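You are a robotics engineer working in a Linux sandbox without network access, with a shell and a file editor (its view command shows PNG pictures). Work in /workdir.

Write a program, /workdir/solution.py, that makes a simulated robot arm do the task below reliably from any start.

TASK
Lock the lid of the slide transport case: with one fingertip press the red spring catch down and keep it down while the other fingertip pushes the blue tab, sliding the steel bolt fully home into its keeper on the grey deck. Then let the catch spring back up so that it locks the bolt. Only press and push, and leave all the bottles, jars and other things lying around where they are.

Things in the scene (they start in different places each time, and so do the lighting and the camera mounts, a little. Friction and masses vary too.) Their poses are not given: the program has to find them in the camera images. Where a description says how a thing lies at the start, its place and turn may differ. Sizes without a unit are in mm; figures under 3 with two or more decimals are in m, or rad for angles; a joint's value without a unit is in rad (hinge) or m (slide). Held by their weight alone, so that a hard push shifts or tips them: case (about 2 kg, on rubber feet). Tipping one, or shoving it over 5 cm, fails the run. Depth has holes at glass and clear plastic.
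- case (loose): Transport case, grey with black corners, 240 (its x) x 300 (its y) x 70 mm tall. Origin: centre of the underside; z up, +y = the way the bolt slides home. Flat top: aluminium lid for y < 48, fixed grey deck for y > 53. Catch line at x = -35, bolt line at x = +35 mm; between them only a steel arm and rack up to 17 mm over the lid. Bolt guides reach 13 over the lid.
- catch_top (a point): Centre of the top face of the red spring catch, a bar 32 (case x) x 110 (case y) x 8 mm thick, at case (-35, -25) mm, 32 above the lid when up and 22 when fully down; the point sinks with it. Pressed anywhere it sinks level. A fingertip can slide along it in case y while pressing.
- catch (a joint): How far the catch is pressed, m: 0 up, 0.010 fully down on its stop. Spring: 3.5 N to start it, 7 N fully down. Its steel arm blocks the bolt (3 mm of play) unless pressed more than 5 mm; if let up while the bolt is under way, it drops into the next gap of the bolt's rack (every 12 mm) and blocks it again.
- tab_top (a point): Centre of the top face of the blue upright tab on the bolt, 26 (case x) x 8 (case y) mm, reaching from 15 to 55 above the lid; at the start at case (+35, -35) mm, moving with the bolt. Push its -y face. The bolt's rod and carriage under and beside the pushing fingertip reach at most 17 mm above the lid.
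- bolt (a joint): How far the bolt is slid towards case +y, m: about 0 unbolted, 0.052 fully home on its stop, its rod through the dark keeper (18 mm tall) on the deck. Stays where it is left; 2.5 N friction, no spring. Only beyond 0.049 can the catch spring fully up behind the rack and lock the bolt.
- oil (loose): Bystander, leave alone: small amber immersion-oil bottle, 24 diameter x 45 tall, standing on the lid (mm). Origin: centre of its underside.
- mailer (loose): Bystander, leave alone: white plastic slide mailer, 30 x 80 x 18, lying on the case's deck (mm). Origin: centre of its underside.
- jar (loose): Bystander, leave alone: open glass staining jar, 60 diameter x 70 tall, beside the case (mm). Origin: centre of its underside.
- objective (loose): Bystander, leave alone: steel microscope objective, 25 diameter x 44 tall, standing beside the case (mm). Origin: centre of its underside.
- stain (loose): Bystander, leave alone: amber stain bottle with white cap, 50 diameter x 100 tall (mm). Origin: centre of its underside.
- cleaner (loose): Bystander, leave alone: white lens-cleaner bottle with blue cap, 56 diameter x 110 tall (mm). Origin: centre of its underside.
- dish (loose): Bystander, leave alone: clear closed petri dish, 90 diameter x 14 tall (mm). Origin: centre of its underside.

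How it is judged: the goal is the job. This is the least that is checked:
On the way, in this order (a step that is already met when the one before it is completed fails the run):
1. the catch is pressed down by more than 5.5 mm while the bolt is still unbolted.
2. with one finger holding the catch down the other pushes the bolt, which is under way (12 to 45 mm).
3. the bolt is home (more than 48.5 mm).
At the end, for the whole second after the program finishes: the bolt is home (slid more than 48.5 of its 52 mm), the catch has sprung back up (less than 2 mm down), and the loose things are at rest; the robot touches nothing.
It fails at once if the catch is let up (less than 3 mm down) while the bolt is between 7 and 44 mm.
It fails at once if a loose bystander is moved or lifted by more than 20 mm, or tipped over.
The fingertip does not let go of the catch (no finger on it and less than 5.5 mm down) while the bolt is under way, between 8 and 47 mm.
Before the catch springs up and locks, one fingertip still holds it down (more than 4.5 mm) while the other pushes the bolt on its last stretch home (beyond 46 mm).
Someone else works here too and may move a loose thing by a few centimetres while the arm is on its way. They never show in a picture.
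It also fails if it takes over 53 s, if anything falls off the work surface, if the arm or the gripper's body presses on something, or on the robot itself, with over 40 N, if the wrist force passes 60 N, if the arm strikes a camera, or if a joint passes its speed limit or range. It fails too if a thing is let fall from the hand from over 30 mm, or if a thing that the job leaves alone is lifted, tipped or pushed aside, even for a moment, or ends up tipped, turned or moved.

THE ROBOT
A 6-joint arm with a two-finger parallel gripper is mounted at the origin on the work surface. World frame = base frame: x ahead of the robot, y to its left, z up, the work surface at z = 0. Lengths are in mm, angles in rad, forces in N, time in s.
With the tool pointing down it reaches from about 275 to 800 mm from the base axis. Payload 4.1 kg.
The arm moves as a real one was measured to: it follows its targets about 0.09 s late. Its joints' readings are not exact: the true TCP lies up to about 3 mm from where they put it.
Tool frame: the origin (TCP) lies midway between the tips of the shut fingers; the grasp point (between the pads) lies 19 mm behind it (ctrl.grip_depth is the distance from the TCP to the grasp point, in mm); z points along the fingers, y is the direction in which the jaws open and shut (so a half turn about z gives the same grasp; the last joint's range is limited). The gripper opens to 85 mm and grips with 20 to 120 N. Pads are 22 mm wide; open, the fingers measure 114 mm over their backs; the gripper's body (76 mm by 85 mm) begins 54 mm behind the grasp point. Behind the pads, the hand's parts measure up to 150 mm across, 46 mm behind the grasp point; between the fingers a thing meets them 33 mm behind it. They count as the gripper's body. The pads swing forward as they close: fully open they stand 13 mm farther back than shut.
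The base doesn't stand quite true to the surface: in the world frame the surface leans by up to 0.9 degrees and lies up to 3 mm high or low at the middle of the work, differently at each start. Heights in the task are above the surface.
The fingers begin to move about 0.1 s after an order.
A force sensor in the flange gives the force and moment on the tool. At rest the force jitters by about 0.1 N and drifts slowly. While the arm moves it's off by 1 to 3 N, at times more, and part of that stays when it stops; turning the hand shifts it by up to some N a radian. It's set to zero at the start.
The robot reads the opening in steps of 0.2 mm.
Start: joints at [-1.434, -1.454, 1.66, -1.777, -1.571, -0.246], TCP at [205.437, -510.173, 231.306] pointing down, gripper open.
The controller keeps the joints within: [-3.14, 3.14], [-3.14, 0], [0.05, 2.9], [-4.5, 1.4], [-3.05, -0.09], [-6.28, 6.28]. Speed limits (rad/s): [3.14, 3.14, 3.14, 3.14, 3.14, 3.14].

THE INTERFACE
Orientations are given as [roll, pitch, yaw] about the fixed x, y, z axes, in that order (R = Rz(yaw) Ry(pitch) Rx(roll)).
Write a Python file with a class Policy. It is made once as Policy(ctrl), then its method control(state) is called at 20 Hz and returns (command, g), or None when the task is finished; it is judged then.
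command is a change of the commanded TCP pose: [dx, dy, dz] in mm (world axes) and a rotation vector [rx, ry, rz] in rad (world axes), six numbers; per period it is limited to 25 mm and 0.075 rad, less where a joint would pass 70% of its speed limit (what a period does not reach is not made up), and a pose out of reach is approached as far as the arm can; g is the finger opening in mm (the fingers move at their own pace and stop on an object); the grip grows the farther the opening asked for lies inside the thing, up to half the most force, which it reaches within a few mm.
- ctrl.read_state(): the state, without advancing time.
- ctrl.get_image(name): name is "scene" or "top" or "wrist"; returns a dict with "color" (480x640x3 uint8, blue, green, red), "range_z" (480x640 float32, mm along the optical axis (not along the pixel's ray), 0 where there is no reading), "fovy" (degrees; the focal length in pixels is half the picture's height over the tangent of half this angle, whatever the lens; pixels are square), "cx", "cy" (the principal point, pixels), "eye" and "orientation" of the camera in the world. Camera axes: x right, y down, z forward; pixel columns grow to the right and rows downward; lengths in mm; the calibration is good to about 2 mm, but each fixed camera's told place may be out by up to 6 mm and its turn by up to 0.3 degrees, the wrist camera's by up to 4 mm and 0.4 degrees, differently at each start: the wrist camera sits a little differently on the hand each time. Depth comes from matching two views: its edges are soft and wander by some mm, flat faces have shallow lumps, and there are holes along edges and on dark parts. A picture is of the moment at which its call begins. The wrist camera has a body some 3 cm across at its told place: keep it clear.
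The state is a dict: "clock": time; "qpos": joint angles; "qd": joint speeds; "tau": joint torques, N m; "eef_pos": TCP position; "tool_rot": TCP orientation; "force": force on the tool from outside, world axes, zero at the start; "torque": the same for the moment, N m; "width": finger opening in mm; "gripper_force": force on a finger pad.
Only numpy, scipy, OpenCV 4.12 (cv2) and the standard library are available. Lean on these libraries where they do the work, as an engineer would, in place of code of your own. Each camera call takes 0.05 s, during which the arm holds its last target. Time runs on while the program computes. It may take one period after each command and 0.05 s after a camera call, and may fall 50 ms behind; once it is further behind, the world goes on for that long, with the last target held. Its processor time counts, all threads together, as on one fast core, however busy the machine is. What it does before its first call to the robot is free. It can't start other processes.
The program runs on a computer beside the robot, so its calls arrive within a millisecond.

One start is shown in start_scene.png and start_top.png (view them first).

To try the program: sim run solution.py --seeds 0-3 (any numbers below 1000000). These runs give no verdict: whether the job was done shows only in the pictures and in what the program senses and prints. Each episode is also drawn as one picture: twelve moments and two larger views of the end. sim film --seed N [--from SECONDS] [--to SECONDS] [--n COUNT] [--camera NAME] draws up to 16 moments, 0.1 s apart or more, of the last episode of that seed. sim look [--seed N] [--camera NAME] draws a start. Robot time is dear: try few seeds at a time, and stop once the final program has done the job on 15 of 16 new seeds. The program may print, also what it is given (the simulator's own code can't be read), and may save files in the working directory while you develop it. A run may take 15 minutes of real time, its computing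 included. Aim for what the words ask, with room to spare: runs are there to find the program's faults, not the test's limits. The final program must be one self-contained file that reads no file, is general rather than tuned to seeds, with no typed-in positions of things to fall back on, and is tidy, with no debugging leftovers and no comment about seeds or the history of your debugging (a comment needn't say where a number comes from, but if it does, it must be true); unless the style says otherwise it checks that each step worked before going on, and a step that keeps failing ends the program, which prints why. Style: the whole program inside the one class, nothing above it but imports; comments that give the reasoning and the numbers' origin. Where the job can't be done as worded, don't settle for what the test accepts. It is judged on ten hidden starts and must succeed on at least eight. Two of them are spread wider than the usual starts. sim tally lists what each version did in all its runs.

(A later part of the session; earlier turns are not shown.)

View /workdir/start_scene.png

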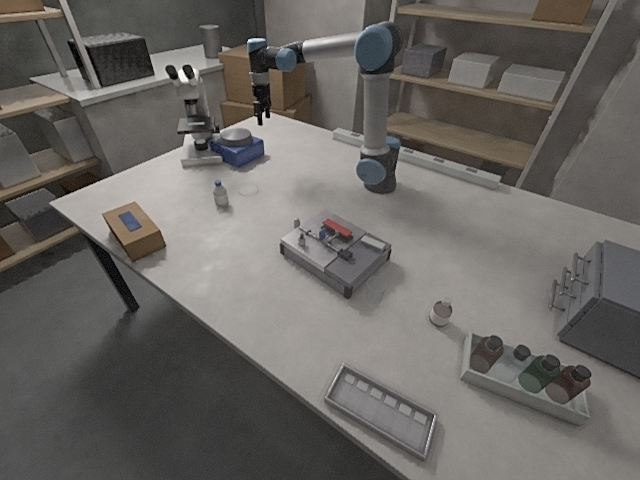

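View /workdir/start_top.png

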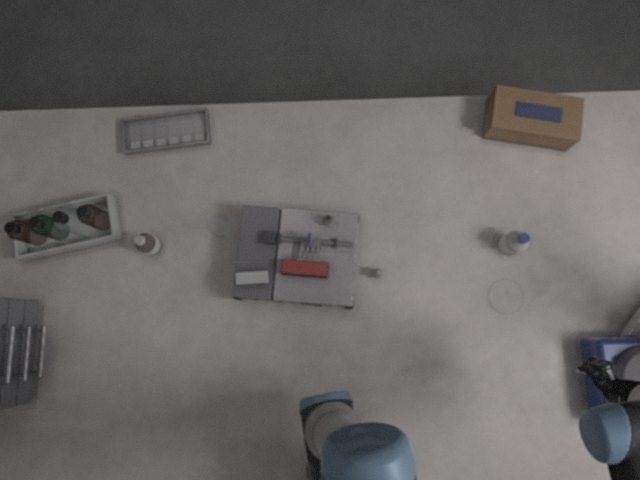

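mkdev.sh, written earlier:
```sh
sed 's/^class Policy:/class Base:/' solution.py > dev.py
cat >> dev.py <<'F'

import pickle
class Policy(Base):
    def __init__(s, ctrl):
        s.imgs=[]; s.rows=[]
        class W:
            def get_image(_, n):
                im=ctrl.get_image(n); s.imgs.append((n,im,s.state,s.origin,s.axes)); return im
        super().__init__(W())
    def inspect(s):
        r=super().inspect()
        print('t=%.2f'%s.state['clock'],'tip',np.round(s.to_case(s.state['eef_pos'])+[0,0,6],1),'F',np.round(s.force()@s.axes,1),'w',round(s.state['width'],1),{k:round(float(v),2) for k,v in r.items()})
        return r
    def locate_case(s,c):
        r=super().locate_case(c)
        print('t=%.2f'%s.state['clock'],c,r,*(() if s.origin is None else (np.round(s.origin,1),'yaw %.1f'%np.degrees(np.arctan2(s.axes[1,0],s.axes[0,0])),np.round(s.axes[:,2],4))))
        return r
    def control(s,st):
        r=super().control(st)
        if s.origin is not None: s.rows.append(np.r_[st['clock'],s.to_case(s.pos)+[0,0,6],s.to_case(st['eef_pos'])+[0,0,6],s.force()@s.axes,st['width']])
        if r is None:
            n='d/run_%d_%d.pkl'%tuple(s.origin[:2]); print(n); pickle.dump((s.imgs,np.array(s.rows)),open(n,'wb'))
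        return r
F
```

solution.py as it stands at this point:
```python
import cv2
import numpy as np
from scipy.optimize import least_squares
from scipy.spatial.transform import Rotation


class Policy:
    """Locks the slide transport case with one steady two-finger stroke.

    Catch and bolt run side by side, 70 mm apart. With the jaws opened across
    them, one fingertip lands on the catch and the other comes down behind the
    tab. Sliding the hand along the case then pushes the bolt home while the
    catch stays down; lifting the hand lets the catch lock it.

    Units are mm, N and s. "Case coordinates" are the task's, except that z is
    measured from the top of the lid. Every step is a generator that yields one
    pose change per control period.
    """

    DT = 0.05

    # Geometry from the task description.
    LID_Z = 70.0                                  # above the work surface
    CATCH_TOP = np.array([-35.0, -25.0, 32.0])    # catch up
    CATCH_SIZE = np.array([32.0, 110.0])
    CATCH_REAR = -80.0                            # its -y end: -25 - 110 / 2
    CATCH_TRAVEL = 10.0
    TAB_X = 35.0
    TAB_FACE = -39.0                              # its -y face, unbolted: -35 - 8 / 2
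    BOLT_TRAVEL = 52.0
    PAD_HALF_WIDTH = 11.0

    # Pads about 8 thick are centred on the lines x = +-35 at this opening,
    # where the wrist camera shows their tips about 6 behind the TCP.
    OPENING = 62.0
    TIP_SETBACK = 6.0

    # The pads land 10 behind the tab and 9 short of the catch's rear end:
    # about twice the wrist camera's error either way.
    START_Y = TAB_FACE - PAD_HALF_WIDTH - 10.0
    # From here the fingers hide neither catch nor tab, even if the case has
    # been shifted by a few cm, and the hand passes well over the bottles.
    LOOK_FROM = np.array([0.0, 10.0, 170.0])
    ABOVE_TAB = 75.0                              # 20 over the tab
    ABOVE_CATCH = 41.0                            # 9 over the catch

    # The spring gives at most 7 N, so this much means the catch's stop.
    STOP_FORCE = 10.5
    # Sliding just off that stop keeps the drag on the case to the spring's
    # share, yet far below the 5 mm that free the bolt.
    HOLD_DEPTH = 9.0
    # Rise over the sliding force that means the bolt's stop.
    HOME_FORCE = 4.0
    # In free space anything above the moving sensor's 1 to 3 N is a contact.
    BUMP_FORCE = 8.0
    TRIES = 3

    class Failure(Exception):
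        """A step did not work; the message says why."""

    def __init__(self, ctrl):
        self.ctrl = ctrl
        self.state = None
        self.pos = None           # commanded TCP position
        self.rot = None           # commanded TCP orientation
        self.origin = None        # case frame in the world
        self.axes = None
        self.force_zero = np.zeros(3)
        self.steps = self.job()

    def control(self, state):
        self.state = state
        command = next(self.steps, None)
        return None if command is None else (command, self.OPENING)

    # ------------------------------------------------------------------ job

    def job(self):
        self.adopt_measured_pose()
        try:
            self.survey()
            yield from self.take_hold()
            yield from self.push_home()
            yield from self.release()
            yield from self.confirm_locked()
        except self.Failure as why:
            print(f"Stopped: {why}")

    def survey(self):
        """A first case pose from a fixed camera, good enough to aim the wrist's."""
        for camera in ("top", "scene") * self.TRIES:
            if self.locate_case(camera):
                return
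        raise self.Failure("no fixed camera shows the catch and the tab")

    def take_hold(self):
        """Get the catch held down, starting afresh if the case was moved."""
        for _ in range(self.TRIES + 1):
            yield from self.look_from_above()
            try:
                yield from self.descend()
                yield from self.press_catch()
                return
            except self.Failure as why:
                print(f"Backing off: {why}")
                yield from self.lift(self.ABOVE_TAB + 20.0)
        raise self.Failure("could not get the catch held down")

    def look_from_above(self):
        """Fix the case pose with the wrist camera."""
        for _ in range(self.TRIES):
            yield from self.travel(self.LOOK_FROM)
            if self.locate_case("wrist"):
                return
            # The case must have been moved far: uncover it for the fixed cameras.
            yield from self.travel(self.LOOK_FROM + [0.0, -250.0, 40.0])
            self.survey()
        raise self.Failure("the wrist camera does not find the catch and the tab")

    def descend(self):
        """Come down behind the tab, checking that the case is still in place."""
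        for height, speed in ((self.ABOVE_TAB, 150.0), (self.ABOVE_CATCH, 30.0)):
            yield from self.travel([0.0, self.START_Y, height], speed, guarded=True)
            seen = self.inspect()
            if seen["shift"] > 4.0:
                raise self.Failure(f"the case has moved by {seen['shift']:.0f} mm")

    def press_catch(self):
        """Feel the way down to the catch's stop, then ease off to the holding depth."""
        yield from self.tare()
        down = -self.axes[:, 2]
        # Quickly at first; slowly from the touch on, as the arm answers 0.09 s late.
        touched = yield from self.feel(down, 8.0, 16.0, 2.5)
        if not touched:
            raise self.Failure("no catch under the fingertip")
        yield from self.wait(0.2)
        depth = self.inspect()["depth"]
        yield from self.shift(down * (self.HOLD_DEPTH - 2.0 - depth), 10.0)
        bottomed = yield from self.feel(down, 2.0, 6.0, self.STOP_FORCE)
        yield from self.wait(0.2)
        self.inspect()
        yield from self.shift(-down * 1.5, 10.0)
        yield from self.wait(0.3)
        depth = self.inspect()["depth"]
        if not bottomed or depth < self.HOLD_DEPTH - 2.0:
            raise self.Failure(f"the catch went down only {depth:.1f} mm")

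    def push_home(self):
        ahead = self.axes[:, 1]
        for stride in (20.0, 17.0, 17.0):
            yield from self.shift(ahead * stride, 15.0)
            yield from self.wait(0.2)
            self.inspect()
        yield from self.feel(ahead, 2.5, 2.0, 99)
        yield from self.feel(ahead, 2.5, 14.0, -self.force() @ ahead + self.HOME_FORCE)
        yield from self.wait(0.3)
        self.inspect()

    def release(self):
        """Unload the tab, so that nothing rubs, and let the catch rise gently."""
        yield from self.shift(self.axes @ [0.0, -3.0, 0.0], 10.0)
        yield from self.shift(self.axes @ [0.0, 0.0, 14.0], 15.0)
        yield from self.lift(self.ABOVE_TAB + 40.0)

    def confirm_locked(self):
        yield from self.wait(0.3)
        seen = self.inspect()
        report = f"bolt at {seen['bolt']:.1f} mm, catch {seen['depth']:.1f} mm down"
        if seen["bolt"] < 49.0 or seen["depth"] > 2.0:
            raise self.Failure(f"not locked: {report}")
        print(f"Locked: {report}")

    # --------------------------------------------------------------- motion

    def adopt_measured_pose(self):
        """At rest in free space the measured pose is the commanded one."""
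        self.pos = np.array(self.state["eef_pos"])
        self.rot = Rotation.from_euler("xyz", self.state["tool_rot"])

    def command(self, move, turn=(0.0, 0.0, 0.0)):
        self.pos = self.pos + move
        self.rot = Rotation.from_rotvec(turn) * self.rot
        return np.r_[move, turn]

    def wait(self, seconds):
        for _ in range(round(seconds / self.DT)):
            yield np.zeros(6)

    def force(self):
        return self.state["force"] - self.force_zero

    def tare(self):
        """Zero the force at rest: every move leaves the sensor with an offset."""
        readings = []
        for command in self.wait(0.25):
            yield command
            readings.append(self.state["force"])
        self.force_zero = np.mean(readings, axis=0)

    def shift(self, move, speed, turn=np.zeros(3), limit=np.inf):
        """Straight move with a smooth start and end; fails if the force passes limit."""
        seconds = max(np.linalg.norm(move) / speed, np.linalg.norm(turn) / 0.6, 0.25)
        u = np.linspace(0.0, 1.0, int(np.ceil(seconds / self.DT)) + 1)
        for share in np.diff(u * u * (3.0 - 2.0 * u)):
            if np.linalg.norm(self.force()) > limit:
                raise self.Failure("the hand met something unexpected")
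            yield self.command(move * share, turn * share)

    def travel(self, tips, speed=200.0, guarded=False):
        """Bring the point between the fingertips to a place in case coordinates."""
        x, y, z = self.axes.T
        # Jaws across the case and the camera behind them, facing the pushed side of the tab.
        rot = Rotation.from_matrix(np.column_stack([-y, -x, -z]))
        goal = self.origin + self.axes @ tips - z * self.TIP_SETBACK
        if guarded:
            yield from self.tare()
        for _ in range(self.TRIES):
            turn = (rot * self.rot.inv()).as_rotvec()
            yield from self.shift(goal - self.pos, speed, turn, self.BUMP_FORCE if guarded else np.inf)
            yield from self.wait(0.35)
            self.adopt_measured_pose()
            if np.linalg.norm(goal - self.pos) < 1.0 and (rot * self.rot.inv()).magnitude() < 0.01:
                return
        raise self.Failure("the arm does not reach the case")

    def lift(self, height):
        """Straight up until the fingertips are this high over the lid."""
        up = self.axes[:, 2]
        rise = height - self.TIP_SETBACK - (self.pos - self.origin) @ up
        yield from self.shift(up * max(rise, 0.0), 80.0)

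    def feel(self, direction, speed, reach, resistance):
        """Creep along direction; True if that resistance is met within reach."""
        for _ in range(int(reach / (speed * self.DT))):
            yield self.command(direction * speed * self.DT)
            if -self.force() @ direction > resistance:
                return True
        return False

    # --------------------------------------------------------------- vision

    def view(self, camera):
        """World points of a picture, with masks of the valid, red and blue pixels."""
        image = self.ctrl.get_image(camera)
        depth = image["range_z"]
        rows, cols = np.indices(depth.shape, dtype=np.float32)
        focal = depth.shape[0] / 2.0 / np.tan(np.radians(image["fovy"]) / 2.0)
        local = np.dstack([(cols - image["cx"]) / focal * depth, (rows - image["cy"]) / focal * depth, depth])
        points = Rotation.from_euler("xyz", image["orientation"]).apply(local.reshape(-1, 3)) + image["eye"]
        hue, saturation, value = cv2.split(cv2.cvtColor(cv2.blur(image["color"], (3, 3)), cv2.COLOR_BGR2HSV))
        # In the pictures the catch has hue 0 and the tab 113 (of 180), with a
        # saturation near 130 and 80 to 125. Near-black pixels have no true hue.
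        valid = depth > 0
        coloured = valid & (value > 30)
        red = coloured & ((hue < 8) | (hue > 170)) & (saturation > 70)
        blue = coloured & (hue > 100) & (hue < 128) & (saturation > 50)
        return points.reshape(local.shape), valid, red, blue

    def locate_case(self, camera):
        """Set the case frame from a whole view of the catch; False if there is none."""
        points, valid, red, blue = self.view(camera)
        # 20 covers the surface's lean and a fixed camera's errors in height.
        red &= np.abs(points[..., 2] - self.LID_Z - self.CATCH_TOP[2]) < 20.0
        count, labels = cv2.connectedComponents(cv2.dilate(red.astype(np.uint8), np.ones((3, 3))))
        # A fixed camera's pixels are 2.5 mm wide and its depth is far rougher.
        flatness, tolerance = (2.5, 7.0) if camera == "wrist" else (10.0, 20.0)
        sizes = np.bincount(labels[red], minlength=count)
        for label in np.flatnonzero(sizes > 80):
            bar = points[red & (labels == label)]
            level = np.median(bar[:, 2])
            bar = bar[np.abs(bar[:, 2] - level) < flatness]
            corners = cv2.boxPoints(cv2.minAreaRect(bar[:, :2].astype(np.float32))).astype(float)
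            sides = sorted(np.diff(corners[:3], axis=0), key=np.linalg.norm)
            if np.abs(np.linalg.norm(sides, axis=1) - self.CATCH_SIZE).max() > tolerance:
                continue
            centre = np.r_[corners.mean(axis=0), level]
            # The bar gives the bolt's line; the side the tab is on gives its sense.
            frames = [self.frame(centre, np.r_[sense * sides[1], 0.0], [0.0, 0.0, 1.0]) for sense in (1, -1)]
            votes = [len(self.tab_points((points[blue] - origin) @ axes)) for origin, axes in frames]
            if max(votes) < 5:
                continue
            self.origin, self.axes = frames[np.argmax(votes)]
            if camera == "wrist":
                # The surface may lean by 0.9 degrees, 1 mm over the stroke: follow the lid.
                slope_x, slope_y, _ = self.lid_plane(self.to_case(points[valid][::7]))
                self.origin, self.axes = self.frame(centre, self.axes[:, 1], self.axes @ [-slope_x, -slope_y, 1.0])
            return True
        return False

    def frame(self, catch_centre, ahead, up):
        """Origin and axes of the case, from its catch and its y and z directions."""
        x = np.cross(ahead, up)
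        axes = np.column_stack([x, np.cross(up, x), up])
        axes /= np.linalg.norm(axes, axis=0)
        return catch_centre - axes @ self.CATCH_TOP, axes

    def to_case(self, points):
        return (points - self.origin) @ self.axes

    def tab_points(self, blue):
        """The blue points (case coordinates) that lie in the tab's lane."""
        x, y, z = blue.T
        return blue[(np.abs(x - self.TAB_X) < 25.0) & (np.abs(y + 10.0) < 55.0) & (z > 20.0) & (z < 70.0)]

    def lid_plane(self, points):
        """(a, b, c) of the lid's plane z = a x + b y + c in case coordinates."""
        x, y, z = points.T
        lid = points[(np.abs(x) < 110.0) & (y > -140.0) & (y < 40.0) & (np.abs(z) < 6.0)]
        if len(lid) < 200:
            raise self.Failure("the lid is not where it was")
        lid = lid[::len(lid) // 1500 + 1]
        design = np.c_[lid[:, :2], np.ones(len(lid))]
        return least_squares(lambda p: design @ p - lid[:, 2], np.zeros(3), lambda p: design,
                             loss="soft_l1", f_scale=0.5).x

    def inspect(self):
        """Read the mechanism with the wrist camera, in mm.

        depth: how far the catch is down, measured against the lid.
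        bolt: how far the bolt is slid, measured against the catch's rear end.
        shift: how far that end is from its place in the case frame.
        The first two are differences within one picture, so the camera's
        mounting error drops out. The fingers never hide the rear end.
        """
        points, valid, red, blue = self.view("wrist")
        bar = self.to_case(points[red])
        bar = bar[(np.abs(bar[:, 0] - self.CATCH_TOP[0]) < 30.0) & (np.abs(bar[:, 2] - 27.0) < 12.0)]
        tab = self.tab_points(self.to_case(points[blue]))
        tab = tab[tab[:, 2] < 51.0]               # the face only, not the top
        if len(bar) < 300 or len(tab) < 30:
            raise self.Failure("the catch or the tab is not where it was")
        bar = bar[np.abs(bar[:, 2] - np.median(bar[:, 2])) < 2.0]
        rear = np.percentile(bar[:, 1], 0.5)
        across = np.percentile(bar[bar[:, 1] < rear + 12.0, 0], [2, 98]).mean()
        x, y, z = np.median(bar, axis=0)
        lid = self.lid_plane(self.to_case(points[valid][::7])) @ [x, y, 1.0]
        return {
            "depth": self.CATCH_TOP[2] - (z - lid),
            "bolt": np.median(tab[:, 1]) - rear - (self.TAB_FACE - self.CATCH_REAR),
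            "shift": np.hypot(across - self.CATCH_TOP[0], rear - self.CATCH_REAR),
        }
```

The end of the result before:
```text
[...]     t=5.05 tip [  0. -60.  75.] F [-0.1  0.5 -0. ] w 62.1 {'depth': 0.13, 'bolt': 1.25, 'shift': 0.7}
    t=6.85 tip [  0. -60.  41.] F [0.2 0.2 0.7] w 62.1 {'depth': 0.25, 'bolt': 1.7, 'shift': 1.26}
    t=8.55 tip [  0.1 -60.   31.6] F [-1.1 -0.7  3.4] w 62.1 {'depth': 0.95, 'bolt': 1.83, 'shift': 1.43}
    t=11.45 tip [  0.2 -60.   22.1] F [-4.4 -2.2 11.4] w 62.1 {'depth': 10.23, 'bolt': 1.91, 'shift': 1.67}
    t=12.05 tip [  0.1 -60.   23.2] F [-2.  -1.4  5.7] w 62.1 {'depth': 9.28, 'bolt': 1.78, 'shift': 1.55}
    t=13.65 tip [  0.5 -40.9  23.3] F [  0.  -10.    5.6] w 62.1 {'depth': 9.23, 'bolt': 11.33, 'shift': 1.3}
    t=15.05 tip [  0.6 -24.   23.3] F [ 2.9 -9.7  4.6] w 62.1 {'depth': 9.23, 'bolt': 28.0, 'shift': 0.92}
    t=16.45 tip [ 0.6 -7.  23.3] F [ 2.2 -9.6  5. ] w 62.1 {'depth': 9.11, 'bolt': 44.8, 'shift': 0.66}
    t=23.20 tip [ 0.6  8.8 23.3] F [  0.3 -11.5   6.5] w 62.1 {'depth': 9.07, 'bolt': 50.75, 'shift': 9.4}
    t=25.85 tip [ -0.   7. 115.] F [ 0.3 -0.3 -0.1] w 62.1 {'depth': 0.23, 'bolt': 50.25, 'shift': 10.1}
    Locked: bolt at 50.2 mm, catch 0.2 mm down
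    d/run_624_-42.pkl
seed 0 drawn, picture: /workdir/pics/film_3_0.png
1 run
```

```bash
cd /workdir; cat > tr.py <<'E'
import pickle,sys,numpy as np,cv2
np.set_printoptions(precision=2,suppress=True,linewidth=160)
I,R=pickle.load(open(sys.argv[1],'rb'))
t0,t1,k=map(float,sys.argv[2:5])
for r in R[(R[:,0]>t0)&(R[:,0]<t1)][::int(k)]: print(r)
ims=[i[1]['color'] for i in I if i[0]=='wrist'][-9:]
while len(ims)<9: ims.append(ims[0]*0)
cv2.imwrite('m.png',np.vstack([np.hstack(ims[j:j+3]) for j in (0,3,6)]))
E
python3 tr.py d/run_624_-42.pkl 7 24 2
```

View /workdir/m.png

```text
[  7.05   0.01 -59.99  41.03   0.01 -59.98  41.02   0.09   0.04   0.65  62.05]
[  7.15   0.01 -59.99  40.63  -0.   -60.    41.01  -0.02  -0.21  -0.23  62.05]
[  7.25   0.01 -59.99  39.83   0.03 -59.98  40.78   0.13  -0.12  -0.42  62.05]
[  7.35   0.01 -59.99  39.03   0.02 -59.98  40.06   0.45   0.09   0.04  62.05]
[  7.45   0.01 -59.99  38.23   0.   -60.01  39.24   0.8   -0.31  -0.35  62.05]
[  7.55   0.01 -59.99  37.43  -0.02 -59.98  38.41   0.61   0.22  -0.12  62.05]
[  7.65   0.01 -59.99  36.63  -0.   -59.99  37.63   0.77   0.17  -0.3   62.05]
[  7.75   0.01 -59.99  35.83   0.01 -60.    36.84   0.46   0.46  -0.64  62.05]
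[  7.85   0.01 -59.99  35.03  -0.   -60.    36.04   0.72   0.43  -0.36  62.05]
[  7.95   0.01 -59.99  34.23   0.   -60.01  35.24   0.6    0.47  -0.32  62.05]
[  8.05   0.01 -59.99  33.43  -0.   -59.99  34.43   0.55   0.73  -0.41  62.05]
[  8.15   0.01 -59.99  32.63   0.   -60.    33.64   0.4    0.46  -0.02  62.05]
[  8.25   0.01 -59.99  31.83   0.   -60.02  32.82   0.53  -0.23   0.32  62.05]
[  8.35   0.01 -59.99  31.43   0.06 -60.    32.15  -0.79  -0.89   3.82  62.05]
[  8.45   0.01 -59.99  31.43   0.04 -60.    31.67  -0.89  -0.42   3.75  62.05]
[  8.55   0.01 -59.99  31.32   0.05 -59.99  31.62  -1.1   -0.69   3.42  62.05]
[  8.7    0.01 -59.99  30.61   0.06 -59.98  31.56  -0.97  -0.58   3.67  62.05]
[  8.8    0.01 -59.99  29.43   0.07 -60.    31.03  -0.92  -0.57   3.75  62.05]
[  8.9    0.01 -59.99  28.05   0.06 -60.    30.    -1.39  -0.83   3.78  62.05]
[  9.     0.01 -59.99  26.74   0.06 -59.98  28.7   -1.46  -1.31   4.65  62.05]
[  9.1    0.01 -59.99  25.76   0.06 -60.    27.39  -1.9   -1.39   4.61  62.05]
[  9.2    0.01 -59.99  25.37   0.06 -59.99  26.32  -1.57  -1.39   5.12  62.05]
[  9.3    0.01 -59.99  25.17   0.07 -60.    25.77  -1.69  -1.33   5.62  62.05]
[  9.4    0.01 -59.99  24.97   0.07 -60.01  25.54  -1.66  -1.17   5.59  62.05]
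[  9.5    0.01 -59.99  24.77   0.05 -59.99  25.33  -1.98  -1.35   5.38  62.05]
[  9.6    0.01 -59.99  24.57   0.07 -59.99  25.15  -1.78  -1.37   5.81  62.05]
[  9.7    0.01 -59.99  24.37   0.05 -60.    24.95  -1.8   -1.65   5.82  62.05]
[  9.8    0.01 -59.99  24.17   0.08 -59.98  24.76  -1.84  -1.44   5.66  62.05]
[  9.9    0.01 -59.99  23.97   0.07 -59.99  24.56  -1.97  -1.54   5.94  62.05]
[ 10.     0.01 -59.99  23.77   0.06 -59.99  24.36  -1.65  -1.83   6.13  62.05]
[ 10.1    0.01 -59.99  23.57   0.07 -59.98  24.16  -1.91  -1.77   6.45  62.05]
[ 10.2    0.01 -59.99  23.37   0.07 -60.    23.99  -1.87  -1.7    6.31  62.05]
[ 10.3    0.01 -59.99  23.17   0.07 -60.    23.78  -1.67  -1.73   6.52  62.05]
[ 10.4    0.01 -59.99  22.97   0.06 -60.    23.57  -1.99  -1.55   6.44  62.05]
[ 10.5    0.01 -59.99  22.77   0.07 -60.    23.38  -2.01  -1.29   6.62  62.05]
[ 10.6    0.01 -59.99  22.57   0.07 -59.98  23.2   -1.81  -1.21   6.86  62.05]
[ 10.7    0.01 -59.99  22.37   0.09 -59.99  23.    -1.82  -1.24   6.68  62.05]
[ 10.8    0.01 -59.99  22.17   0.08 -60.    22.8   -2.18  -1.46   6.69  62.05]
[ 10.9    0.01 -59.99  21.97   0.07 -60.    22.6   -2.18  -1.2    7.1   62.05]
[ 11.     0.01 -59.99  21.77   0.09 -60.    22.42  -2.03  -1.11   6.49  62.05]
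[ 11.1    0.01 -59.99  21.57   0.08 -60.    22.21  -2.35  -1.74   7.86  62.05]
[ 11.2    0.01 -59.99  21.37   0.12 -59.98  22.14  -3.3   -1.75   9.69  62.05]
[ 11.3    0.01 -59.99  21.37   0.15 -59.99  22.07  -4.05  -2.16  11.47  62.05]
[ 11.4    0.01 -59.99  21.37   0.16 -59.99  22.06  -4.31  -2.36  11.8   62.05]
[ 11.55   0.01 -59.99  21.9    0.15 -59.99  22.06  -4.08  -1.82  11.29  62.05]
[ 11.65   0.01 -59.99  22.72   0.07 -59.98  22.27  -3.03  -1.56   6.65  62.05]
[ 11.75   0.01 -59.99  22.87   0.06 -60.02  22.84  -2.06  -1.79   6.12  62.05]
[ 11.85   0.01 -59.99  22.87   0.07 -60.    23.2   -2.16  -1.57   5.85  62.05]
[ 11.95   0.01 -59.99  22.87   0.06 -60.02  23.22  -1.74  -1.32   5.38  62.05]
[ 12.05   0.01 -59.91  22.87   0.08 -60.02  23.22  -2.01  -1.4    5.67  62.05]
[ 12.2    0.01 -59.3   22.87   0.07 -59.97  23.23  -1.8   -1.8    5.88  62.05]
[ 12.3    0.01 -58.18  22.87   0.09 -59.81  23.18  -2.67  -5.79   5.7   62.05]
[ 12.4    0.01 -56.65  22.87   0.19 -59.05  23.22  -1.52  -6.42   5.79  62.05]
[ 12.5    0.01 -54.8   22.87   0.32 -57.69  23.25   0.26  -5.9    5.89  62.05]
[ 12.6    0.01 -52.73  22.87   0.37 -55.94  23.28   0.61  -5.8    5.88  62.05]
[ 12.7    0.01 -50.54  22.87   0.4  -53.95  23.32   0.47  -6.41   5.53  62.05]
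[ 12.8    0.01 -48.33  22.87   0.39 -51.81  23.31   0.33  -5.79   5.64  62.05]
[ 12.9    0.01 -46.18  22.87   0.42 -49.79  23.32  -0.18  -9.21   6.47  62.05]
[ 13.     0.01 -44.21  22.87   0.42 -47.72  23.29   0.48  -9.38   6.29  62.05]
[ 13.1    0.01 -42.51  22.87   0.45 -45.69  23.3    0.4   -8.88   5.77  62.05]
[ 13.2    0.01 -41.17  22.87   0.47 -43.92  23.29   0.61  -9.3    6.25  62.05]
[ 13.3    0.01 -40.3   22.87   0.49 -42.47  23.3    1.19  -9.93   5.13  62.05]
[ 13.4    0.01 -39.99  22.87   0.5  -41.47  23.31   0.44  -9.88   5.7   62.05]
[ 13.5    0.01 -39.99  22.87   0.51 -41.01  23.3    0.17  -9.05   5.67  62.05]
[ 13.6    0.01 -39.99  22.87   0.51 -40.97  23.31  -0.05 -10.55   6.02  62.05]
[ 13.75   0.01 -39.62  22.87   0.51 -40.95  23.31  -0.11 -10.43   5.85  62.05]
[ 13.85   0.01 -38.62  22.87   0.52 -40.68  23.31   0.22 -10.12   5.83  62.05]
[ 13.95   0.01 -37.12  22.87   0.5  -39.85  23.29  -0.36  -9.97   5.81  62.05]
[ 14.05   0.01 -35.25  22.87   0.52 -38.5   23.31   0.15  -9.21   5.5   62.05]
[ 14.15   0.01 -33.14  22.87   0.54 -36.74  23.3    0.62  -9.06   5.3   62.05]
[ 14.25   0.01 -30.93  22.87   0.56 -34.71  23.31   1.33  -9.43   5.44  62.05]
[ 14.35   0.01 -28.76  22.87   0.56 -32.54  23.3    1.84  -9.46   4.89  62.05]
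[ 14.45   0.01 -26.75  22.87   0.58 -30.35  23.28   2.21  -9.78   4.69  62.05]
[ 14.55   0.01 -25.05  22.87   0.58 -28.31  23.28   2.3   -9.84   4.6   62.05]
[ 14.65   0.01 -23.78  22.87   0.6  -26.51  23.28   2.87  -9.54   3.93  62.05]
[ 14.75   0.01 -23.08  22.87   0.63 -25.1   23.3    2.77  -9.53   4.18  62.05]
[ 14.85   0.01 -22.99  22.87   0.62 -24.24  23.3    2.91  -9.54   4.49  62.05]
[ 14.95   0.01 -22.99  22.87   0.63 -24.03  23.29   2.7  -10.08   4.47  62.05]
[ 15.05   0.01 -22.89  22.87   0.65 -23.99  23.32   2.92  -9.72   4.64  62.05]
[ 15.2    0.01 -22.19  22.87   0.61 -23.91  23.29   2.75  -9.19   4.56  62.05]
[ 15.3    0.01 -20.93  22.87   0.61 -23.37  23.29   3.22  -9.46   4.3   62.05]
[ 15.4    0.01 -19.22  22.87   0.64 -22.25  23.32   2.95  -9.66   4.2   62.05]
[ 15.5    0.01 -17.21  22.87   0.64 -20.68  23.31   3.    -9.76   4.39  62.05]
[ 15.6    0.01 -15.04  22.87   0.63 -18.77  23.3    3.53  -9.8    4.41  62.05]
[ 15.7    0.01 -12.83  22.87   0.63 -16.63  23.29   3.25  -8.59   4.52  62.05]
[ 15.8    0.01 -10.73  22.87   0.64 -14.43  23.28   2.79  -8.64   3.97  62.05]
[ 15.9    0.01  -8.85  22.87   0.65 -12.29  23.3    2.53  -8.87   4.32  62.05]
[ 16.     0.01  -7.35  22.87   0.62 -10.35  23.29   2.62  -8.66   4.64  62.05]
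[16.1   0.01 -6.35 22.87  0.67 -8.73 23.33  2.89 -8.53  4.73 62.05]
[16.2   0.01 -5.99 22.87  0.66 -7.59 23.31  2.87 -8.97  4.54 62.05]
[16.3   0.01 -5.99 22.87  0.65 -7.03 23.32  2.69 -8.54  4.85 62.05]
[16.4   0.01 -5.99 22.87  0.65 -6.97 23.32  2.16 -9.8   5.09 62.05]
[16.55  0.01 -5.74 22.87  0.65 -6.98 23.32  1.98 -9.57  5.26 62.05]
[16.65  0.01 -5.49 22.87  0.66 -6.79 23.34  2.16 -9.34  5.09 62.05]
[16.75  0.01 -5.24 22.87  0.65 -6.52 23.31  1.89 -9.61  4.95 62.05]
[16.85  0.01 -4.99 22.87  0.65 -6.29 23.32  2.05 -8.85  4.83 62.05]
[16.95  0.01 -4.74 22.87  0.65 -6.04 23.32  2.63 -8.94  4.77 62.05]
[17.05  0.01 -4.49 22.87  0.65 -5.78 23.31  2.77 -9.76  5.11 62.05]
[ 17.15   0.01  -4.24  22.87   0.68  -5.54  23.34   2.43 -10.18   5.09  62.05]
[17.25  0.01 -3.99 22.87  0.65 -5.28 23.32  2.02 -9.03  4.9  62.05]
[17.35  0.01 -3.74 22.87  0.65 -5.03 23.32  2.76 -8.93  4.73 62.05]
[ 17.45   0.01  -3.49  22.87   0.66  -4.79  23.33   2.74 -10.13   5.07  62.05]
[ 17.55   0.01  -3.24  22.87   0.65  -4.52  23.33   2.98 -10.37   4.46  62.05]
[17.65  0.01 -2.99 22.87  0.66 -4.28 23.32  2.62 -9.47  3.98 62.05]
[17.75  0.01 -2.74 22.87  0.68 -4.05 23.33  2.41 -9.59  4.24 62.05]
[17.85  0.01 -2.49 22.87  0.65 -3.78 23.32  2.14 -9.95  4.16 62.05]
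[17.95  0.01 -2.24 22.87  0.65 -3.52 23.32  2.39 -9.89  4.45 62.05]
[18.05  0.01 -1.99 22.87  0.67 -3.27 23.33  2.67 -8.79  4.82 62.05]
[18.15  0.01 -1.74 22.87  0.66 -3.02 23.34  2.95 -9.46  4.84 62.05]
[ 18.25   0.01  -1.49  22.87   0.66  -2.79  23.33   2.54 -10.18   4.86  62.05]
[18.35  0.01 -1.24 22.87  0.67 -2.53 23.34  2.82 -9.16  4.44 62.05]
[18.45  0.01 -0.99 22.87  0.65 -2.28 23.32  2.8  -9.6   4.9  62.05]
[18.55  0.01 -0.74 22.87  0.65 -2.   23.32  3.01 -9.87  5.18 62.05]
[18.65  0.01 -0.49 22.87  0.67 -1.8  23.32  2.8  -9.58  4.59 62.05]
[18.75  0.01 -0.24 22.87  0.64 -1.53 23.33  2.66 -9.22  4.76 62.05]
[18.85  0.01  0.01 22.87  0.66 -1.26 23.34  2.93 -9.97  4.9  62.05]
[18.95  0.01  0.26 22.87  0.66 -1.03 23.33  3.15 -9.97  4.6  62.05]
[ 19.05   0.01   0.51  22.87   0.67  -0.86  23.33   3.15 -11.16   5.22  62.05]
[ 19.15   0.01   0.76  22.87   0.68  -0.8   23.31   2.47 -12.75   5.75  62.05]
[ 19.25   0.01   1.01  22.87   0.65  -0.52  23.32   1.83 -11.51   5.79  62.05]
[ 19.35   0.01   1.26  22.87   0.66  -0.26  23.34   1.49 -11.97   5.6   62.05]
[ 19.45   0.01   1.51  22.87   0.63   0.    23.33   1.15 -12.03   5.97  62.05]
[ 19.55   0.01   1.76  22.87   0.61   0.23  23.32   1.21 -11.87   5.72  62.05]
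[ 19.65   0.01   2.01  22.87   0.6    0.49  23.32   1.05 -11.56   6.32  62.05]
[ 19.75   0.01   2.26  22.87   0.58   0.76  23.32   0.89 -11.77   6.32  62.05]
[ 19.85   0.01   2.51  22.87   0.59   0.99  23.31   0.75 -11.83   6.3   62.05]
[ 19.95   0.01   2.76  22.87   0.58   1.24  23.32   0.65 -11.93   6.65  62.05]
[ 20.05   0.01   3.01  22.87   0.58   1.5   23.32   0.48 -11.75   6.4   62.05]
[ 20.15   0.01   3.26  22.87   0.58   1.76  23.32   0.84 -11.56   6.78  62.05]
[ 20.25   0.01   3.51  22.87   0.57   1.99  23.29   0.44 -11.55   6.52  62.05]
[ 20.35   0.01   3.76  22.87   0.59   2.25  23.34   0.54 -11.73   6.54  62.05]
[ 20.45   0.01   4.01  22.87   0.59   2.5   23.32   0.71 -11.72   6.53  62.05]
[ 20.55   0.01   4.26  22.87   0.57   2.76  23.32   0.86 -11.8    6.28  62.05]
[ 20.65   0.01   4.51  22.87   0.59   2.99  23.31   0.92 -11.49   6.42  62.05]
[ 20.75   0.01   4.76  22.87   0.57   3.25  23.31   0.92 -11.54   6.58  62.05]
[ 20.85   0.01   5.01  22.87   0.57   3.51  23.33   0.74 -11.82   6.79  62.05]
[ 20.95   0.01   5.26  22.87   0.57   3.76  23.32   0.52 -11.51   6.5   62.05]
[ 21.05   0.01   5.51  22.87   0.57   3.99  23.32   0.51 -11.79   6.54  62.05]
[ 21.15   0.01   5.76  22.87   0.56   4.26  23.32   0.57 -11.51   6.44  62.05]
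[ 21.25   0.01   6.01  22.87   0.56   4.5   23.31   0.52 -11.7    6.63  62.05]
[ 21.35   0.01   6.26  22.87   0.56   4.75  23.32   0.31 -11.82   6.76  62.05]
[ 21.45   0.01   6.51  22.87   0.56   4.98  23.3    0.39 -11.4    6.73  62.05]
[ 21.55   0.01   6.76  22.87   0.56   5.26  23.29  -0.25 -11.38   6.5   62.05]
[ 21.65   0.01   7.01  22.87   0.58   5.5   23.32   0.16 -11.14   6.38  62.05]
[ 21.75   0.01   7.26  22.87   0.57   5.75  23.32  -0.07 -10.88   6.14  62.05]
[ 21.85   0.01   7.51  22.87   0.56   6.    23.31   0.5  -11.15   6.59  62.05]
[ 21.95   0.01   7.76  22.87   0.57   6.26  23.32   0.17 -11.48   6.45  62.05]
[ 22.05   0.01   8.01  22.87   0.56   6.49  23.29   0.03 -11.43   6.74  62.05]
[ 22.15   0.01   8.26  22.87   0.57   6.75  23.3   -0.13 -11.41   6.33  62.05]
[ 22.25   0.01   8.51  22.87   0.58   7.01  23.34   0.03 -11.67   6.23  62.05]
[ 22.35   0.01   8.76  22.87   0.56   7.26  23.3   -0.08 -11.12   6.33  62.05]
[ 22.45   0.01   9.01  22.87   0.57   7.48  23.3    0.13 -11.23   6.54  62.05]
[ 22.55   0.01   9.26  22.87   0.57   7.75  23.32   0.15 -11.49   6.03  62.05]
[ 22.65   0.01   9.51  22.87   0.57   8.    23.32   0.28 -11.65   6.42  62.05]
[ 22.75   0.01   9.76  22.87   0.57   8.26  23.32   0.37 -11.28   6.02  62.05]
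[ 22.85   0.01  10.01  22.87   0.56   8.51  23.3    0.28 -11.09   6.24  62.05]
[ 22.95   0.01  10.01  22.87   0.57   8.75  23.31   0.24 -11.15   6.33  62.05]
[ 23.05   0.01  10.01  22.87   0.56   8.84  23.3    0.24 -11.55   6.65  62.05]
[ 23.15   0.01  10.01  22.87   0.57   8.83  23.32   0.36 -11.42   6.29  62.05]
[ 23.3    0.01   9.42  22.87   0.58   8.81  23.32   0.44 -11.15   6.44  62.05]
[23.4   0.01  8.19 22.87  0.58  8.62 23.33  1.88 -7.09  5.13 62.05]
[23.5   0.01  7.18 22.87  0.52  8.34 23.41  2.04  1.18  5.53 62.05]
[23.6   0.01  7.01 22.98  0.49  8.04 23.63  2.59  6.84  5.57 62.05]
[23.7   0.01  7.01 23.81  0.4   7.75 23.7   2.45  5.53  5.77 62.05]
[23.8   0.01  7.01 25.27  0.38  7.74 24.29  2.49  5.95  5.03 62.05]
[23.9   0.01  7.01 27.17  0.37  7.7  25.55  2.28  5.32  4.21 62.05]
```

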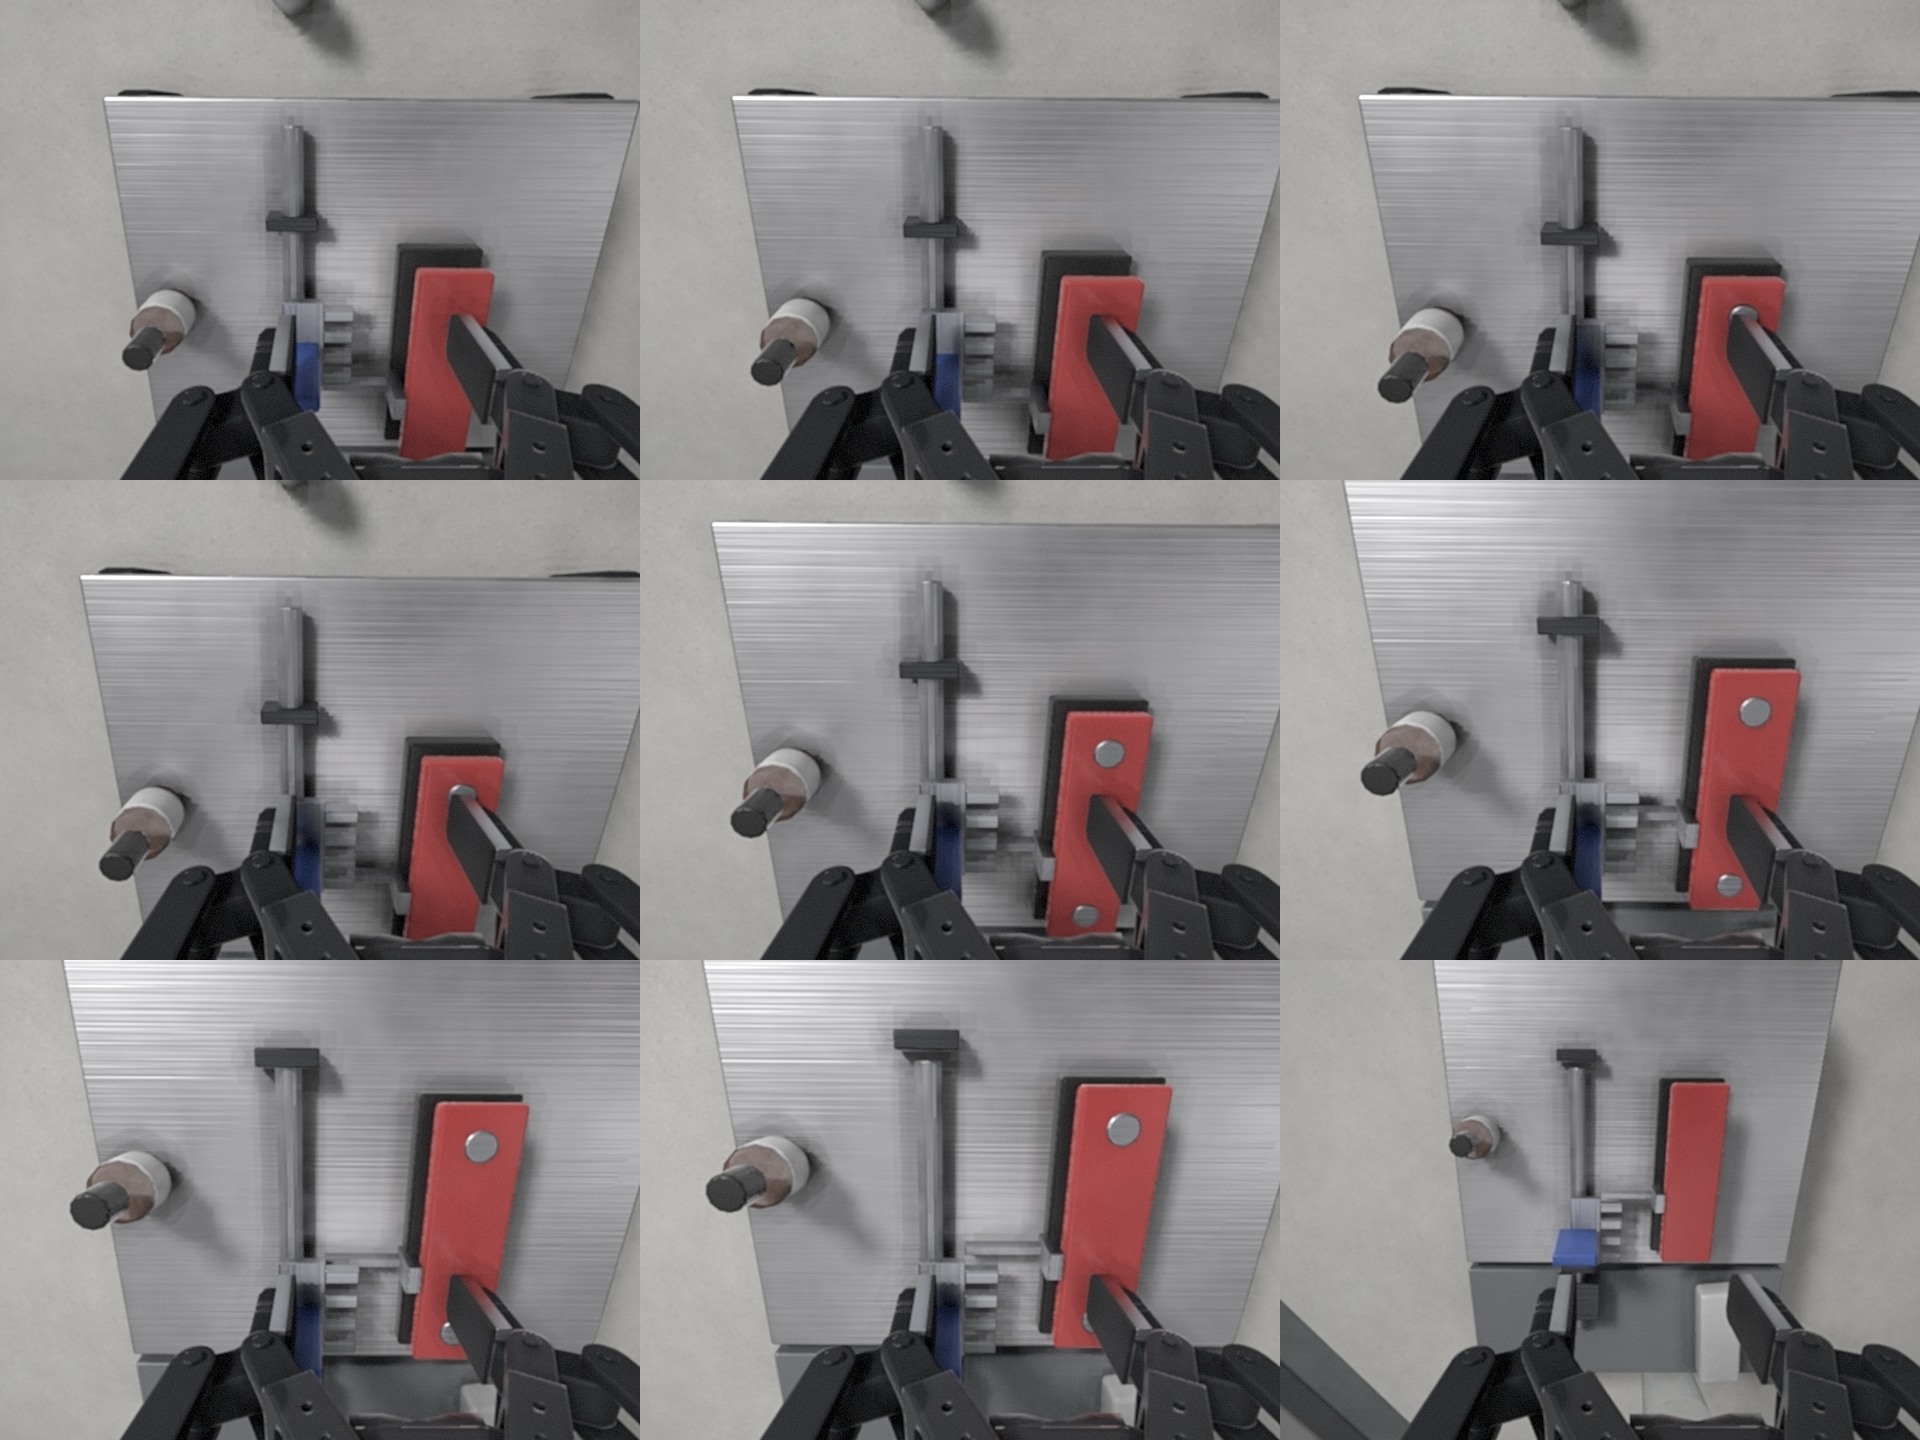

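```bash
cd /workdir; cat > edit.py <<'E'
s=open('solution.py').read()
def between(a,b,new):
    global s
    i=s.index(a); j=s.index(b,i); s=s[:i]+new+s[j:]
def rep(a,b):
    global s
    assert s.count(a)==1,a; s=s.replace(a,b)
rep("import least_squares","import brentq, least_squares")
between('    """Locks the','    Units are','''    """Locks the slide transport case by swinging the hand about one fingertip.

    Catch and bolt run side by side, 70 mm apart. With the jaws opened across
    them, one fingertip lands on the middle of the catch and the other comes
    down behind the tab. The hand then turns about the pressing fingertip, so
    that the other one sweeps the bolt home. Sliding the whole hand instead
    would add some 6 N of drag on the catch to the bolt's 2.5 N, and the case
    can slip at under 12 N (both measured with the wrist sensor). Lifting the
    hand lets the catch lock the bolt.

''')
between("    CATCH_TRAVEL","    class Failure",'''    TAB_X = 35.0
    TAB_FACE = -39.0                              # its -y face, unbolted: -35 - 8 / 2
    BOLT_TRAVEL = 52.0
    PAD_HALF_WIDTH = 11.0

    # This opening sets the pads' centres 73 apart, which keeps the pushing pad
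    # near the middle of the tab over the whole swing of about +-21 degrees.
    # The pads' thickness, and how far their tips then stand behind the TCP,
    # are read from wrist depth pictures.
    OPENING = 66.0
    PAD_THICKNESS = 7.0
    SPAN = OPENING + PAD_THICKNESS
    TIP_SETBACK = 7.0

    # From here the fingers hide neither catch nor tab, even if the case has
    # been shifted by a few cm, and the hand passes well over the bottles.
    LOOK_FROM = np.array([0.0, 10.0, 170.0])
    ABOVE_TAB = 75.0                              # 20 over the tab
    ABOVE_CATCH = 41.0                            # 9 over the catch
    LANDING_GAP = 8.0                             # pad to tab: twice the shift allowed
    MAX_SHIFT = 4.0                               # more means the case has moved

    # Well past the 5 mm that free the bolt, but off the catch's rigid stop at
    # 10. The other fingertip is then 6.5 over the bolt's carriage.
    HOLD_DEPTH = 8.5
    # Rise over the sliding force that means the bolt's stop; too little to move the case.
    HOME_FORCE = 3.5
    # The moving sensor is off by up to 3 N; the spring adds 7 N and the bolt 2.5 N.
    FREE_LIMIT = 8.0
    CONTACT_LIMIT = 18.0
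    TRIES = 3

''')
rep('''        self.force_zero = np.zeros(3)
''','''        self.angle = 0.0          # commanded swing: from case x to the line between the pads
        self.force_zero = np.zeros(3)
        self.camera_bias = np.zeros(3)    # wrist camera's error, tool axes
''')
rep('''            if self.locate_case("wrist"):
''','''            self.calibrate_camera()
            if self.locate_case("wrist"):
''')
between("    def descend","    def confirm_locked",'''    def descend(self):
        """Come down over the catch and behind the tab, checking that the case stays in place."""
        angle = self.angle_for(-self.LANDING_GAP)
        between_pads = self.CATCH_TOP[:2] + self.SPAN / 2.0 * np.array([np.cos(angle), np.sin(angle)])
        for height, speed in ((self.ABOVE_TAB, 120.0), (self.ABOVE_CATCH, 30.0)):
            yield from self.tare()
            yield from self.travel(np.r_[between_pads, height], angle, speed, self.FREE_LIMIT)
            self.inspect_in_place()

    def press_catch(self):
        """Press halfway, as heights may be out by 4 mm, then on by what the camera measures."""
        yield from self.tare()
        further = self.ABOVE_CATCH - self.CATCH_TOP[2] + 5.0
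        for _ in range(self.TRIES + 1):
            yield from self.shift(-self.axes[:, 2] * further, 10.0, limit=self.CONTACT_LIMIT)
            yield from self.wait(0.3)
            depth = self.inspect_in_place()["depth"]
            further = self.HOLD_DEPTH - depth
            if abs(further) < 0.6:
                return
            if depth < 0.5:
                raise self.Failure("the catch does not go down under the fingertip")
        raise self.Failure(f"the catch stays {depth:.1f} mm down")

    def push_home(self):
        """Swing the bolt to its stop. A failure here leaves the catch held down."""
        for bolt in (22.0, self.BOLT_TRAVEL - 7.0):
            yield from self.swing(bolt, 15.0)
            yield from self.wait(0.2)
            depth = self.inspect_in_place()["depth"]
            if depth < self.HOLD_DEPTH - 2.0:
                raise self.Failure(f"the catch has come up to {depth:.1f} mm")
        # The arm answers 0.09 s late and gives 1 mm per 10 N, so the stop is met
        # at a creep. The first 3 mm of it, safely short of the stop, give the
        # sliding force; its end bounds the shove on the case if no stop is felt.
        loads = []
        step = 2.0 * self.DT
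        for bolt in np.arange(self.BOLT_TRAVEL - 7.0, self.BOLT_TRAVEL + 4.0, step) + step:
            yield self.turn_to(self.angle_for(bolt))
            loads.append(-self.force() @ self.axes[:, 1])
            if len(loads) > 30 and np.mean(loads[-2:]) > np.median(loads[10:30]) + self.HOME_FORCE:
                break
        yield from self.wait(0.2)
        print('HOME', round(bolt, 1), np.round(loads[-6:], 1), round(np.median(loads[10:30]), 1))
        self.inspect_in_place()

    def release(self):
        """Unload the tab, so that nothing rubs, and let the catch rise gently."""
        yield from self.swing(self.BOLT_TRAVEL - 4.0, 10.0)
        yield from self.shift(self.axes[:, 2] * (self.HOLD_DEPTH + 5.0), 15.0)
        yield from self.lift(self.ABOVE_TAB + 40.0)

''')
between("    def shift(","    def lift(",'''    def ramp(self, seconds, limit):
        """Shares of a move with a smooth start and end; fails if the force passes limit."""
        u = np.linspace(0.0, 1.0, int(np.ceil(max(seconds, 0.25) / self.DT)) + 1)
        for share in np.diff(u * u * (3.0 - 2.0 * u)):
            if np.linalg.norm(self.force()) > limit:
                raise self.Failure("the hand met more resistance than expected")
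            yield share

    def shift(self, move, speed, turn=np.zeros(3), limit=np.inf):
        """Straight move at this mean speed, turning at a mean 0.6 rad/s at most."""
        for share in self.ramp(max(np.linalg.norm(move) / speed, np.linalg.norm(turn) / 0.6), limit):
            yield self.command(move * share, turn * share)

    def travel(self, tips, angle=0.0, speed=200.0, limit=np.inf):
        """Bring the point between the fingertips to a place in case coordinates."""
        x, y, z = self.axes.T
        # Jaws across the case and the camera behind them, facing the pushed side of the tab.
        rot = Rotation.from_rotvec(z * angle) * Rotation.from_matrix(np.column_stack([-y, -x, -z]))
        goal = self.origin + self.axes @ tips - z * self.TIP_SETBACK
        self.angle = angle
        for _ in range(self.TRIES):
            yield from self.shift(goal - self.pos, speed, (rot * self.rot.inv()).as_rotvec(), limit)
            yield from self.wait(0.35)
            self.adopt_measured_pose()
            if np.linalg.norm(goal - self.pos) < 1.0 and (rot * self.rot.inv()).magnitude() < 0.01:
                return
        raise self.Failure("the arm does not reach the case")

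''')
between("    def feel(","    # --------------------------------------------------------------- vision",'''    def angle_for(self, bolt):
        """The swing at which the pushing pad's leading corner has the bolt slid this far."""
        def overshoot(a):
            corner = (self.CATCH_TOP[1] + self.SPAN * np.sin(a) + self.PAD_HALF_WIDTH * np.cos(a)
                      + self.PAD_THICKNESS / 2.0 * abs(np.sin(a)))
            return corner - self.TAB_FACE - bolt
        return brentq(overshoot, -1.0, 1.0)

    def turn_to(self, angle):
        """The command that turns the hand about the pressing fingertip to this swing."""
        chord = [np.cos(angle) - np.cos(self.angle), np.sin(angle) - np.sin(self.angle), 0.0]
        turn = self.axes[:, 2] * (angle - self.angle)
        self.angle = angle
        return self.command(self.axes @ chord * self.SPAN / 2.0, turn)

    def swing(self, bolt, speed):
        """Swing the pushing pad, at this mean speed, to where the bolt is slid this far."""
        sweep = self.angle_for(bolt) - self.angle
        for share in self.ramp(abs(sweep) * self.SPAN / speed, self.CONTACT_LIMIT):
            yield self.turn_to(self.angle + sweep * share)

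''')
rep('''        hue, saturation''','''        if camera == "wrist":
            points -= self.rot.apply(self.camera_bias)
        hue, saturation''')
rep('''    def locate_case''','''    def calibrate_camera(self):
        """Find the wrist camera's sideways error from the pads, whose true place is known."""
        points, valid, _, _ = self.view("wrist")
        x, y, z = self.rot.inv().apply(points[valid] - self.pos).T
        half_gap = self.state["width"] / 2.0
        # The middle of the pads' length, which is clear of the tips and the links.
        pads = (z > -35.0) & (z < -18.0) & (np.abs(x) < 18.0)
        # The camera sits towards tool +x and -y. It sees the inner face of the
        # +y pad and the narrow side of both pads.
        face = pads & (np.abs(x) < 5.0) & (np.abs(y - half_gap) < 7.0)
        if face.sum() < 50:
            raise self.Failure("the wrist camera does not see the finger pads")
        error_y = np.median(y[face]) - half_gap
        side = pads & (x > 3.0) & (np.abs(np.abs(y - error_y) - half_gap - 3.0) < 1.5)
        if side.sum() < 20:
            raise self.Failure("the wrist camera does not see the finger pads")
        self.camera_bias += [np.median(x[side]) - self.PAD_HALF_WIDTH, error_y, 0.0]

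    def locate_case''')
s+='''
    def inspect_in_place(self):
        seen = self.inspect()
        if seen["shift"] > self.MAX_SHIFT:
            raise self.Failure(f"the case has moved by {seen['shift']:.0f} mm")
        return seen
'''
rep('''        if len(bar) < 300 or len(tab) < 30:
            raise self.Failure("the catch or the tab is not where it was")''','''        if len(bar) < 300:
            raise self.Failure("the catch is not where it was")''')
rep('''np.median(tab[:, 1]) - rear - (self.TAB_FACE - self.CATCH_REAR),''','''face - rear - (self.TAB_FACE - self.CATCH_REAR),''')
rep('''        x, y, z = np.median(bar''','''        face = np.median(tab[:, 1]) if len(tab) > 30 else np.nan      # a finger may hide it
        x, y, z = np.median(bar''')
rep('''if seen["bolt"] < 49.0 or seen["depth"] > 2.0:''','''if not (seen["bolt"] > 48.5 and seen["depth"] < 2.0):''')
open('solution.py','w').write(s)
E
python3 edit.py; sed -i "s/np.round(s.axes\[:,2\],4))))/np.round(s.axes[:,2],4))),'bias',np.round(s.camera_bias,1))/; s/\[0,0,6\]/[0,0,7]/g" mkdev.sh; sh mkdev.sh; sim run dev.py --seeds 0-1
```

```text
seed 0: ran (22.15 s)
  peaks (forces smoothed over 0.04 s; joint_speed as a share of its limit): {'wrist_N': 10.88, 'joint_speed': 0.34}
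  printed:
    t=0.00 top True [625.9 -45.7  71.8] yaw -34.5 [0. 0. 1.] bias [0. 0. 0.]
    t=3.60 wrist True [624.2 -44.5  74.1] yaw -31.7 [-0.0075 -0.0083  0.9999] bias [-1.4  0.9  0. ]
    t=5.20 tip [ -2.5 -41.7  75. ] F [ 1.5 -1.3 -0.5] w 66.0 {'depth': 0.22, 'bolt': 1.43, 'shift': 1.33}
    t=7.00 tip [ -2.6 -41.7  41. ] F [-0.3  0.5  0.4] w 66.0 {'depth': 0.15, 'bolt': 1.47, 'shift': 1.58}
    t=9.00 tip [ -2.5 -41.7  27.3] F [-1.7 -1.4  5. ] w 66.0 {'depth': 5.23, 'bolt': 1.64, 'shift': 1.78}
    t=9.70 tip [ -2.5 -41.7  24.1] F [-2.  -1.8  6.1] w 66.0 {'depth': 8.43, 'bolt': 1.58, 'shift': 1.78}
    t=12.10 tip [  1.8 -26.8  24.1] F [ 0.2 -1.   4. ] w 66.0 {'depth': 8.4, 'bolt': 21.87, 'shift': 0.76}
    t=13.90 tip [  0.8 -15.5  24.4] F [ 0.2 -0.8  5.9] w 66.0 {'depth': 8.06, 'bolt': 43.85, 'shift': 0.63}
    HOME 52.7 [2.9 3.6 4.4 4.3 4.5 4.9] 1.0
    t=18.00 tip [ -0.1 -12.3  24.4] F [ 2.5 -5.4  5. ] w 66.0 {'depth': 8.02, 'bolt': 50.05, 'shift': 0.97}
    t=20.80 tip [ -0.3 -13.8 115. ] F [-2.3  2.7 -0.4] w 66.0 {'depth': 0.3, 'bolt': 49.26, 'shift': 1.8}
    Locked: bolt at 49.3 mm, catch 0.3 mm down
    d/run_624_-44.pkl
seed 1: ran (23.15 s)
  peaks (forces smoothed over 0.04 s; joint_speed as a share of its limit): {'wrist_N': 9.68, 'joint_speed': 0.22}
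  printed:
    t=0.00 top True [625.4 138.   61.1] yaw 41.2 [0. 0. 1.] bias [0. 0. 0.]
    t=4.30 wrist True [628.  128.6  70. ] yaw 44.4 [ 0.0106 -0.0027  0.9999] bias [-1.1 -3.2  0. ]
    t=5.90 tip [ -2.5 -41.7  75. ] F [-1.7  0.1  0.4] w 66.0 {'depth': 0.07, 'bolt': 0.27, 'shift': 1.07}
    t=7.70 tip [ -2.6 -41.7  41. ] F [ 0.1 -0.7  0.1] w 66.0 {'depth': 0.05, 'bolt': 0.34, 'shift': 1.17}
    t=9.70 tip [ -2.5 -41.8  27.4] F [-1.1  1.4  4.9] w 66.0 {'depth': 5.94, 'bolt': 0.41, 'shift': 1.52}
    t=10.35 tip [ -2.5 -41.8  24.9] F [-1.6  1.3  5.7] w 66.0 {'depth': 8.46, 'bolt': 0.56, 'shift': 1.45}
    t=12.75 tip [  1.6 -27.1  25. ] F [ 2.5 -2.9  4.5] w 66.0 {'depth': 8.3, 'bolt': 21.64, 'shift': 0.55}
    t=14.55 tip [  0.6 -15.9  25.3] F [ 5.6 -2.2  5.2] w 66.0 {'depth': 7.99, 'bolt': 44.09, 'shift': 0.26}
    HOME 53.3 [5.  5.5 5.3 5.7 5.7 6.5] 2.5
    t=18.95 tip [ -0.8 -12.   25.4] F [ 9.5 -6.7  3.5] w 66.0 {'depth': 7.95, 'bolt': 51.14, 'shift': 0.81}
    t=21.80 tip [ -0.3 -13.8 115. ] F [ 3.6  0.2 -0.4] w 66.0 {'depth': 0.16, 'bolt': 50.76, 'shift': 1.61}
    Locked: bolt at 50.8 mm, catch 0.2 mm down
    d/run_628_128.pkl
seed 0 drawn, picture: /workdir/pics/film_5_0.png
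seed 1 drawn, picture: /workdir/pics/film_5_1.png
2 run
```

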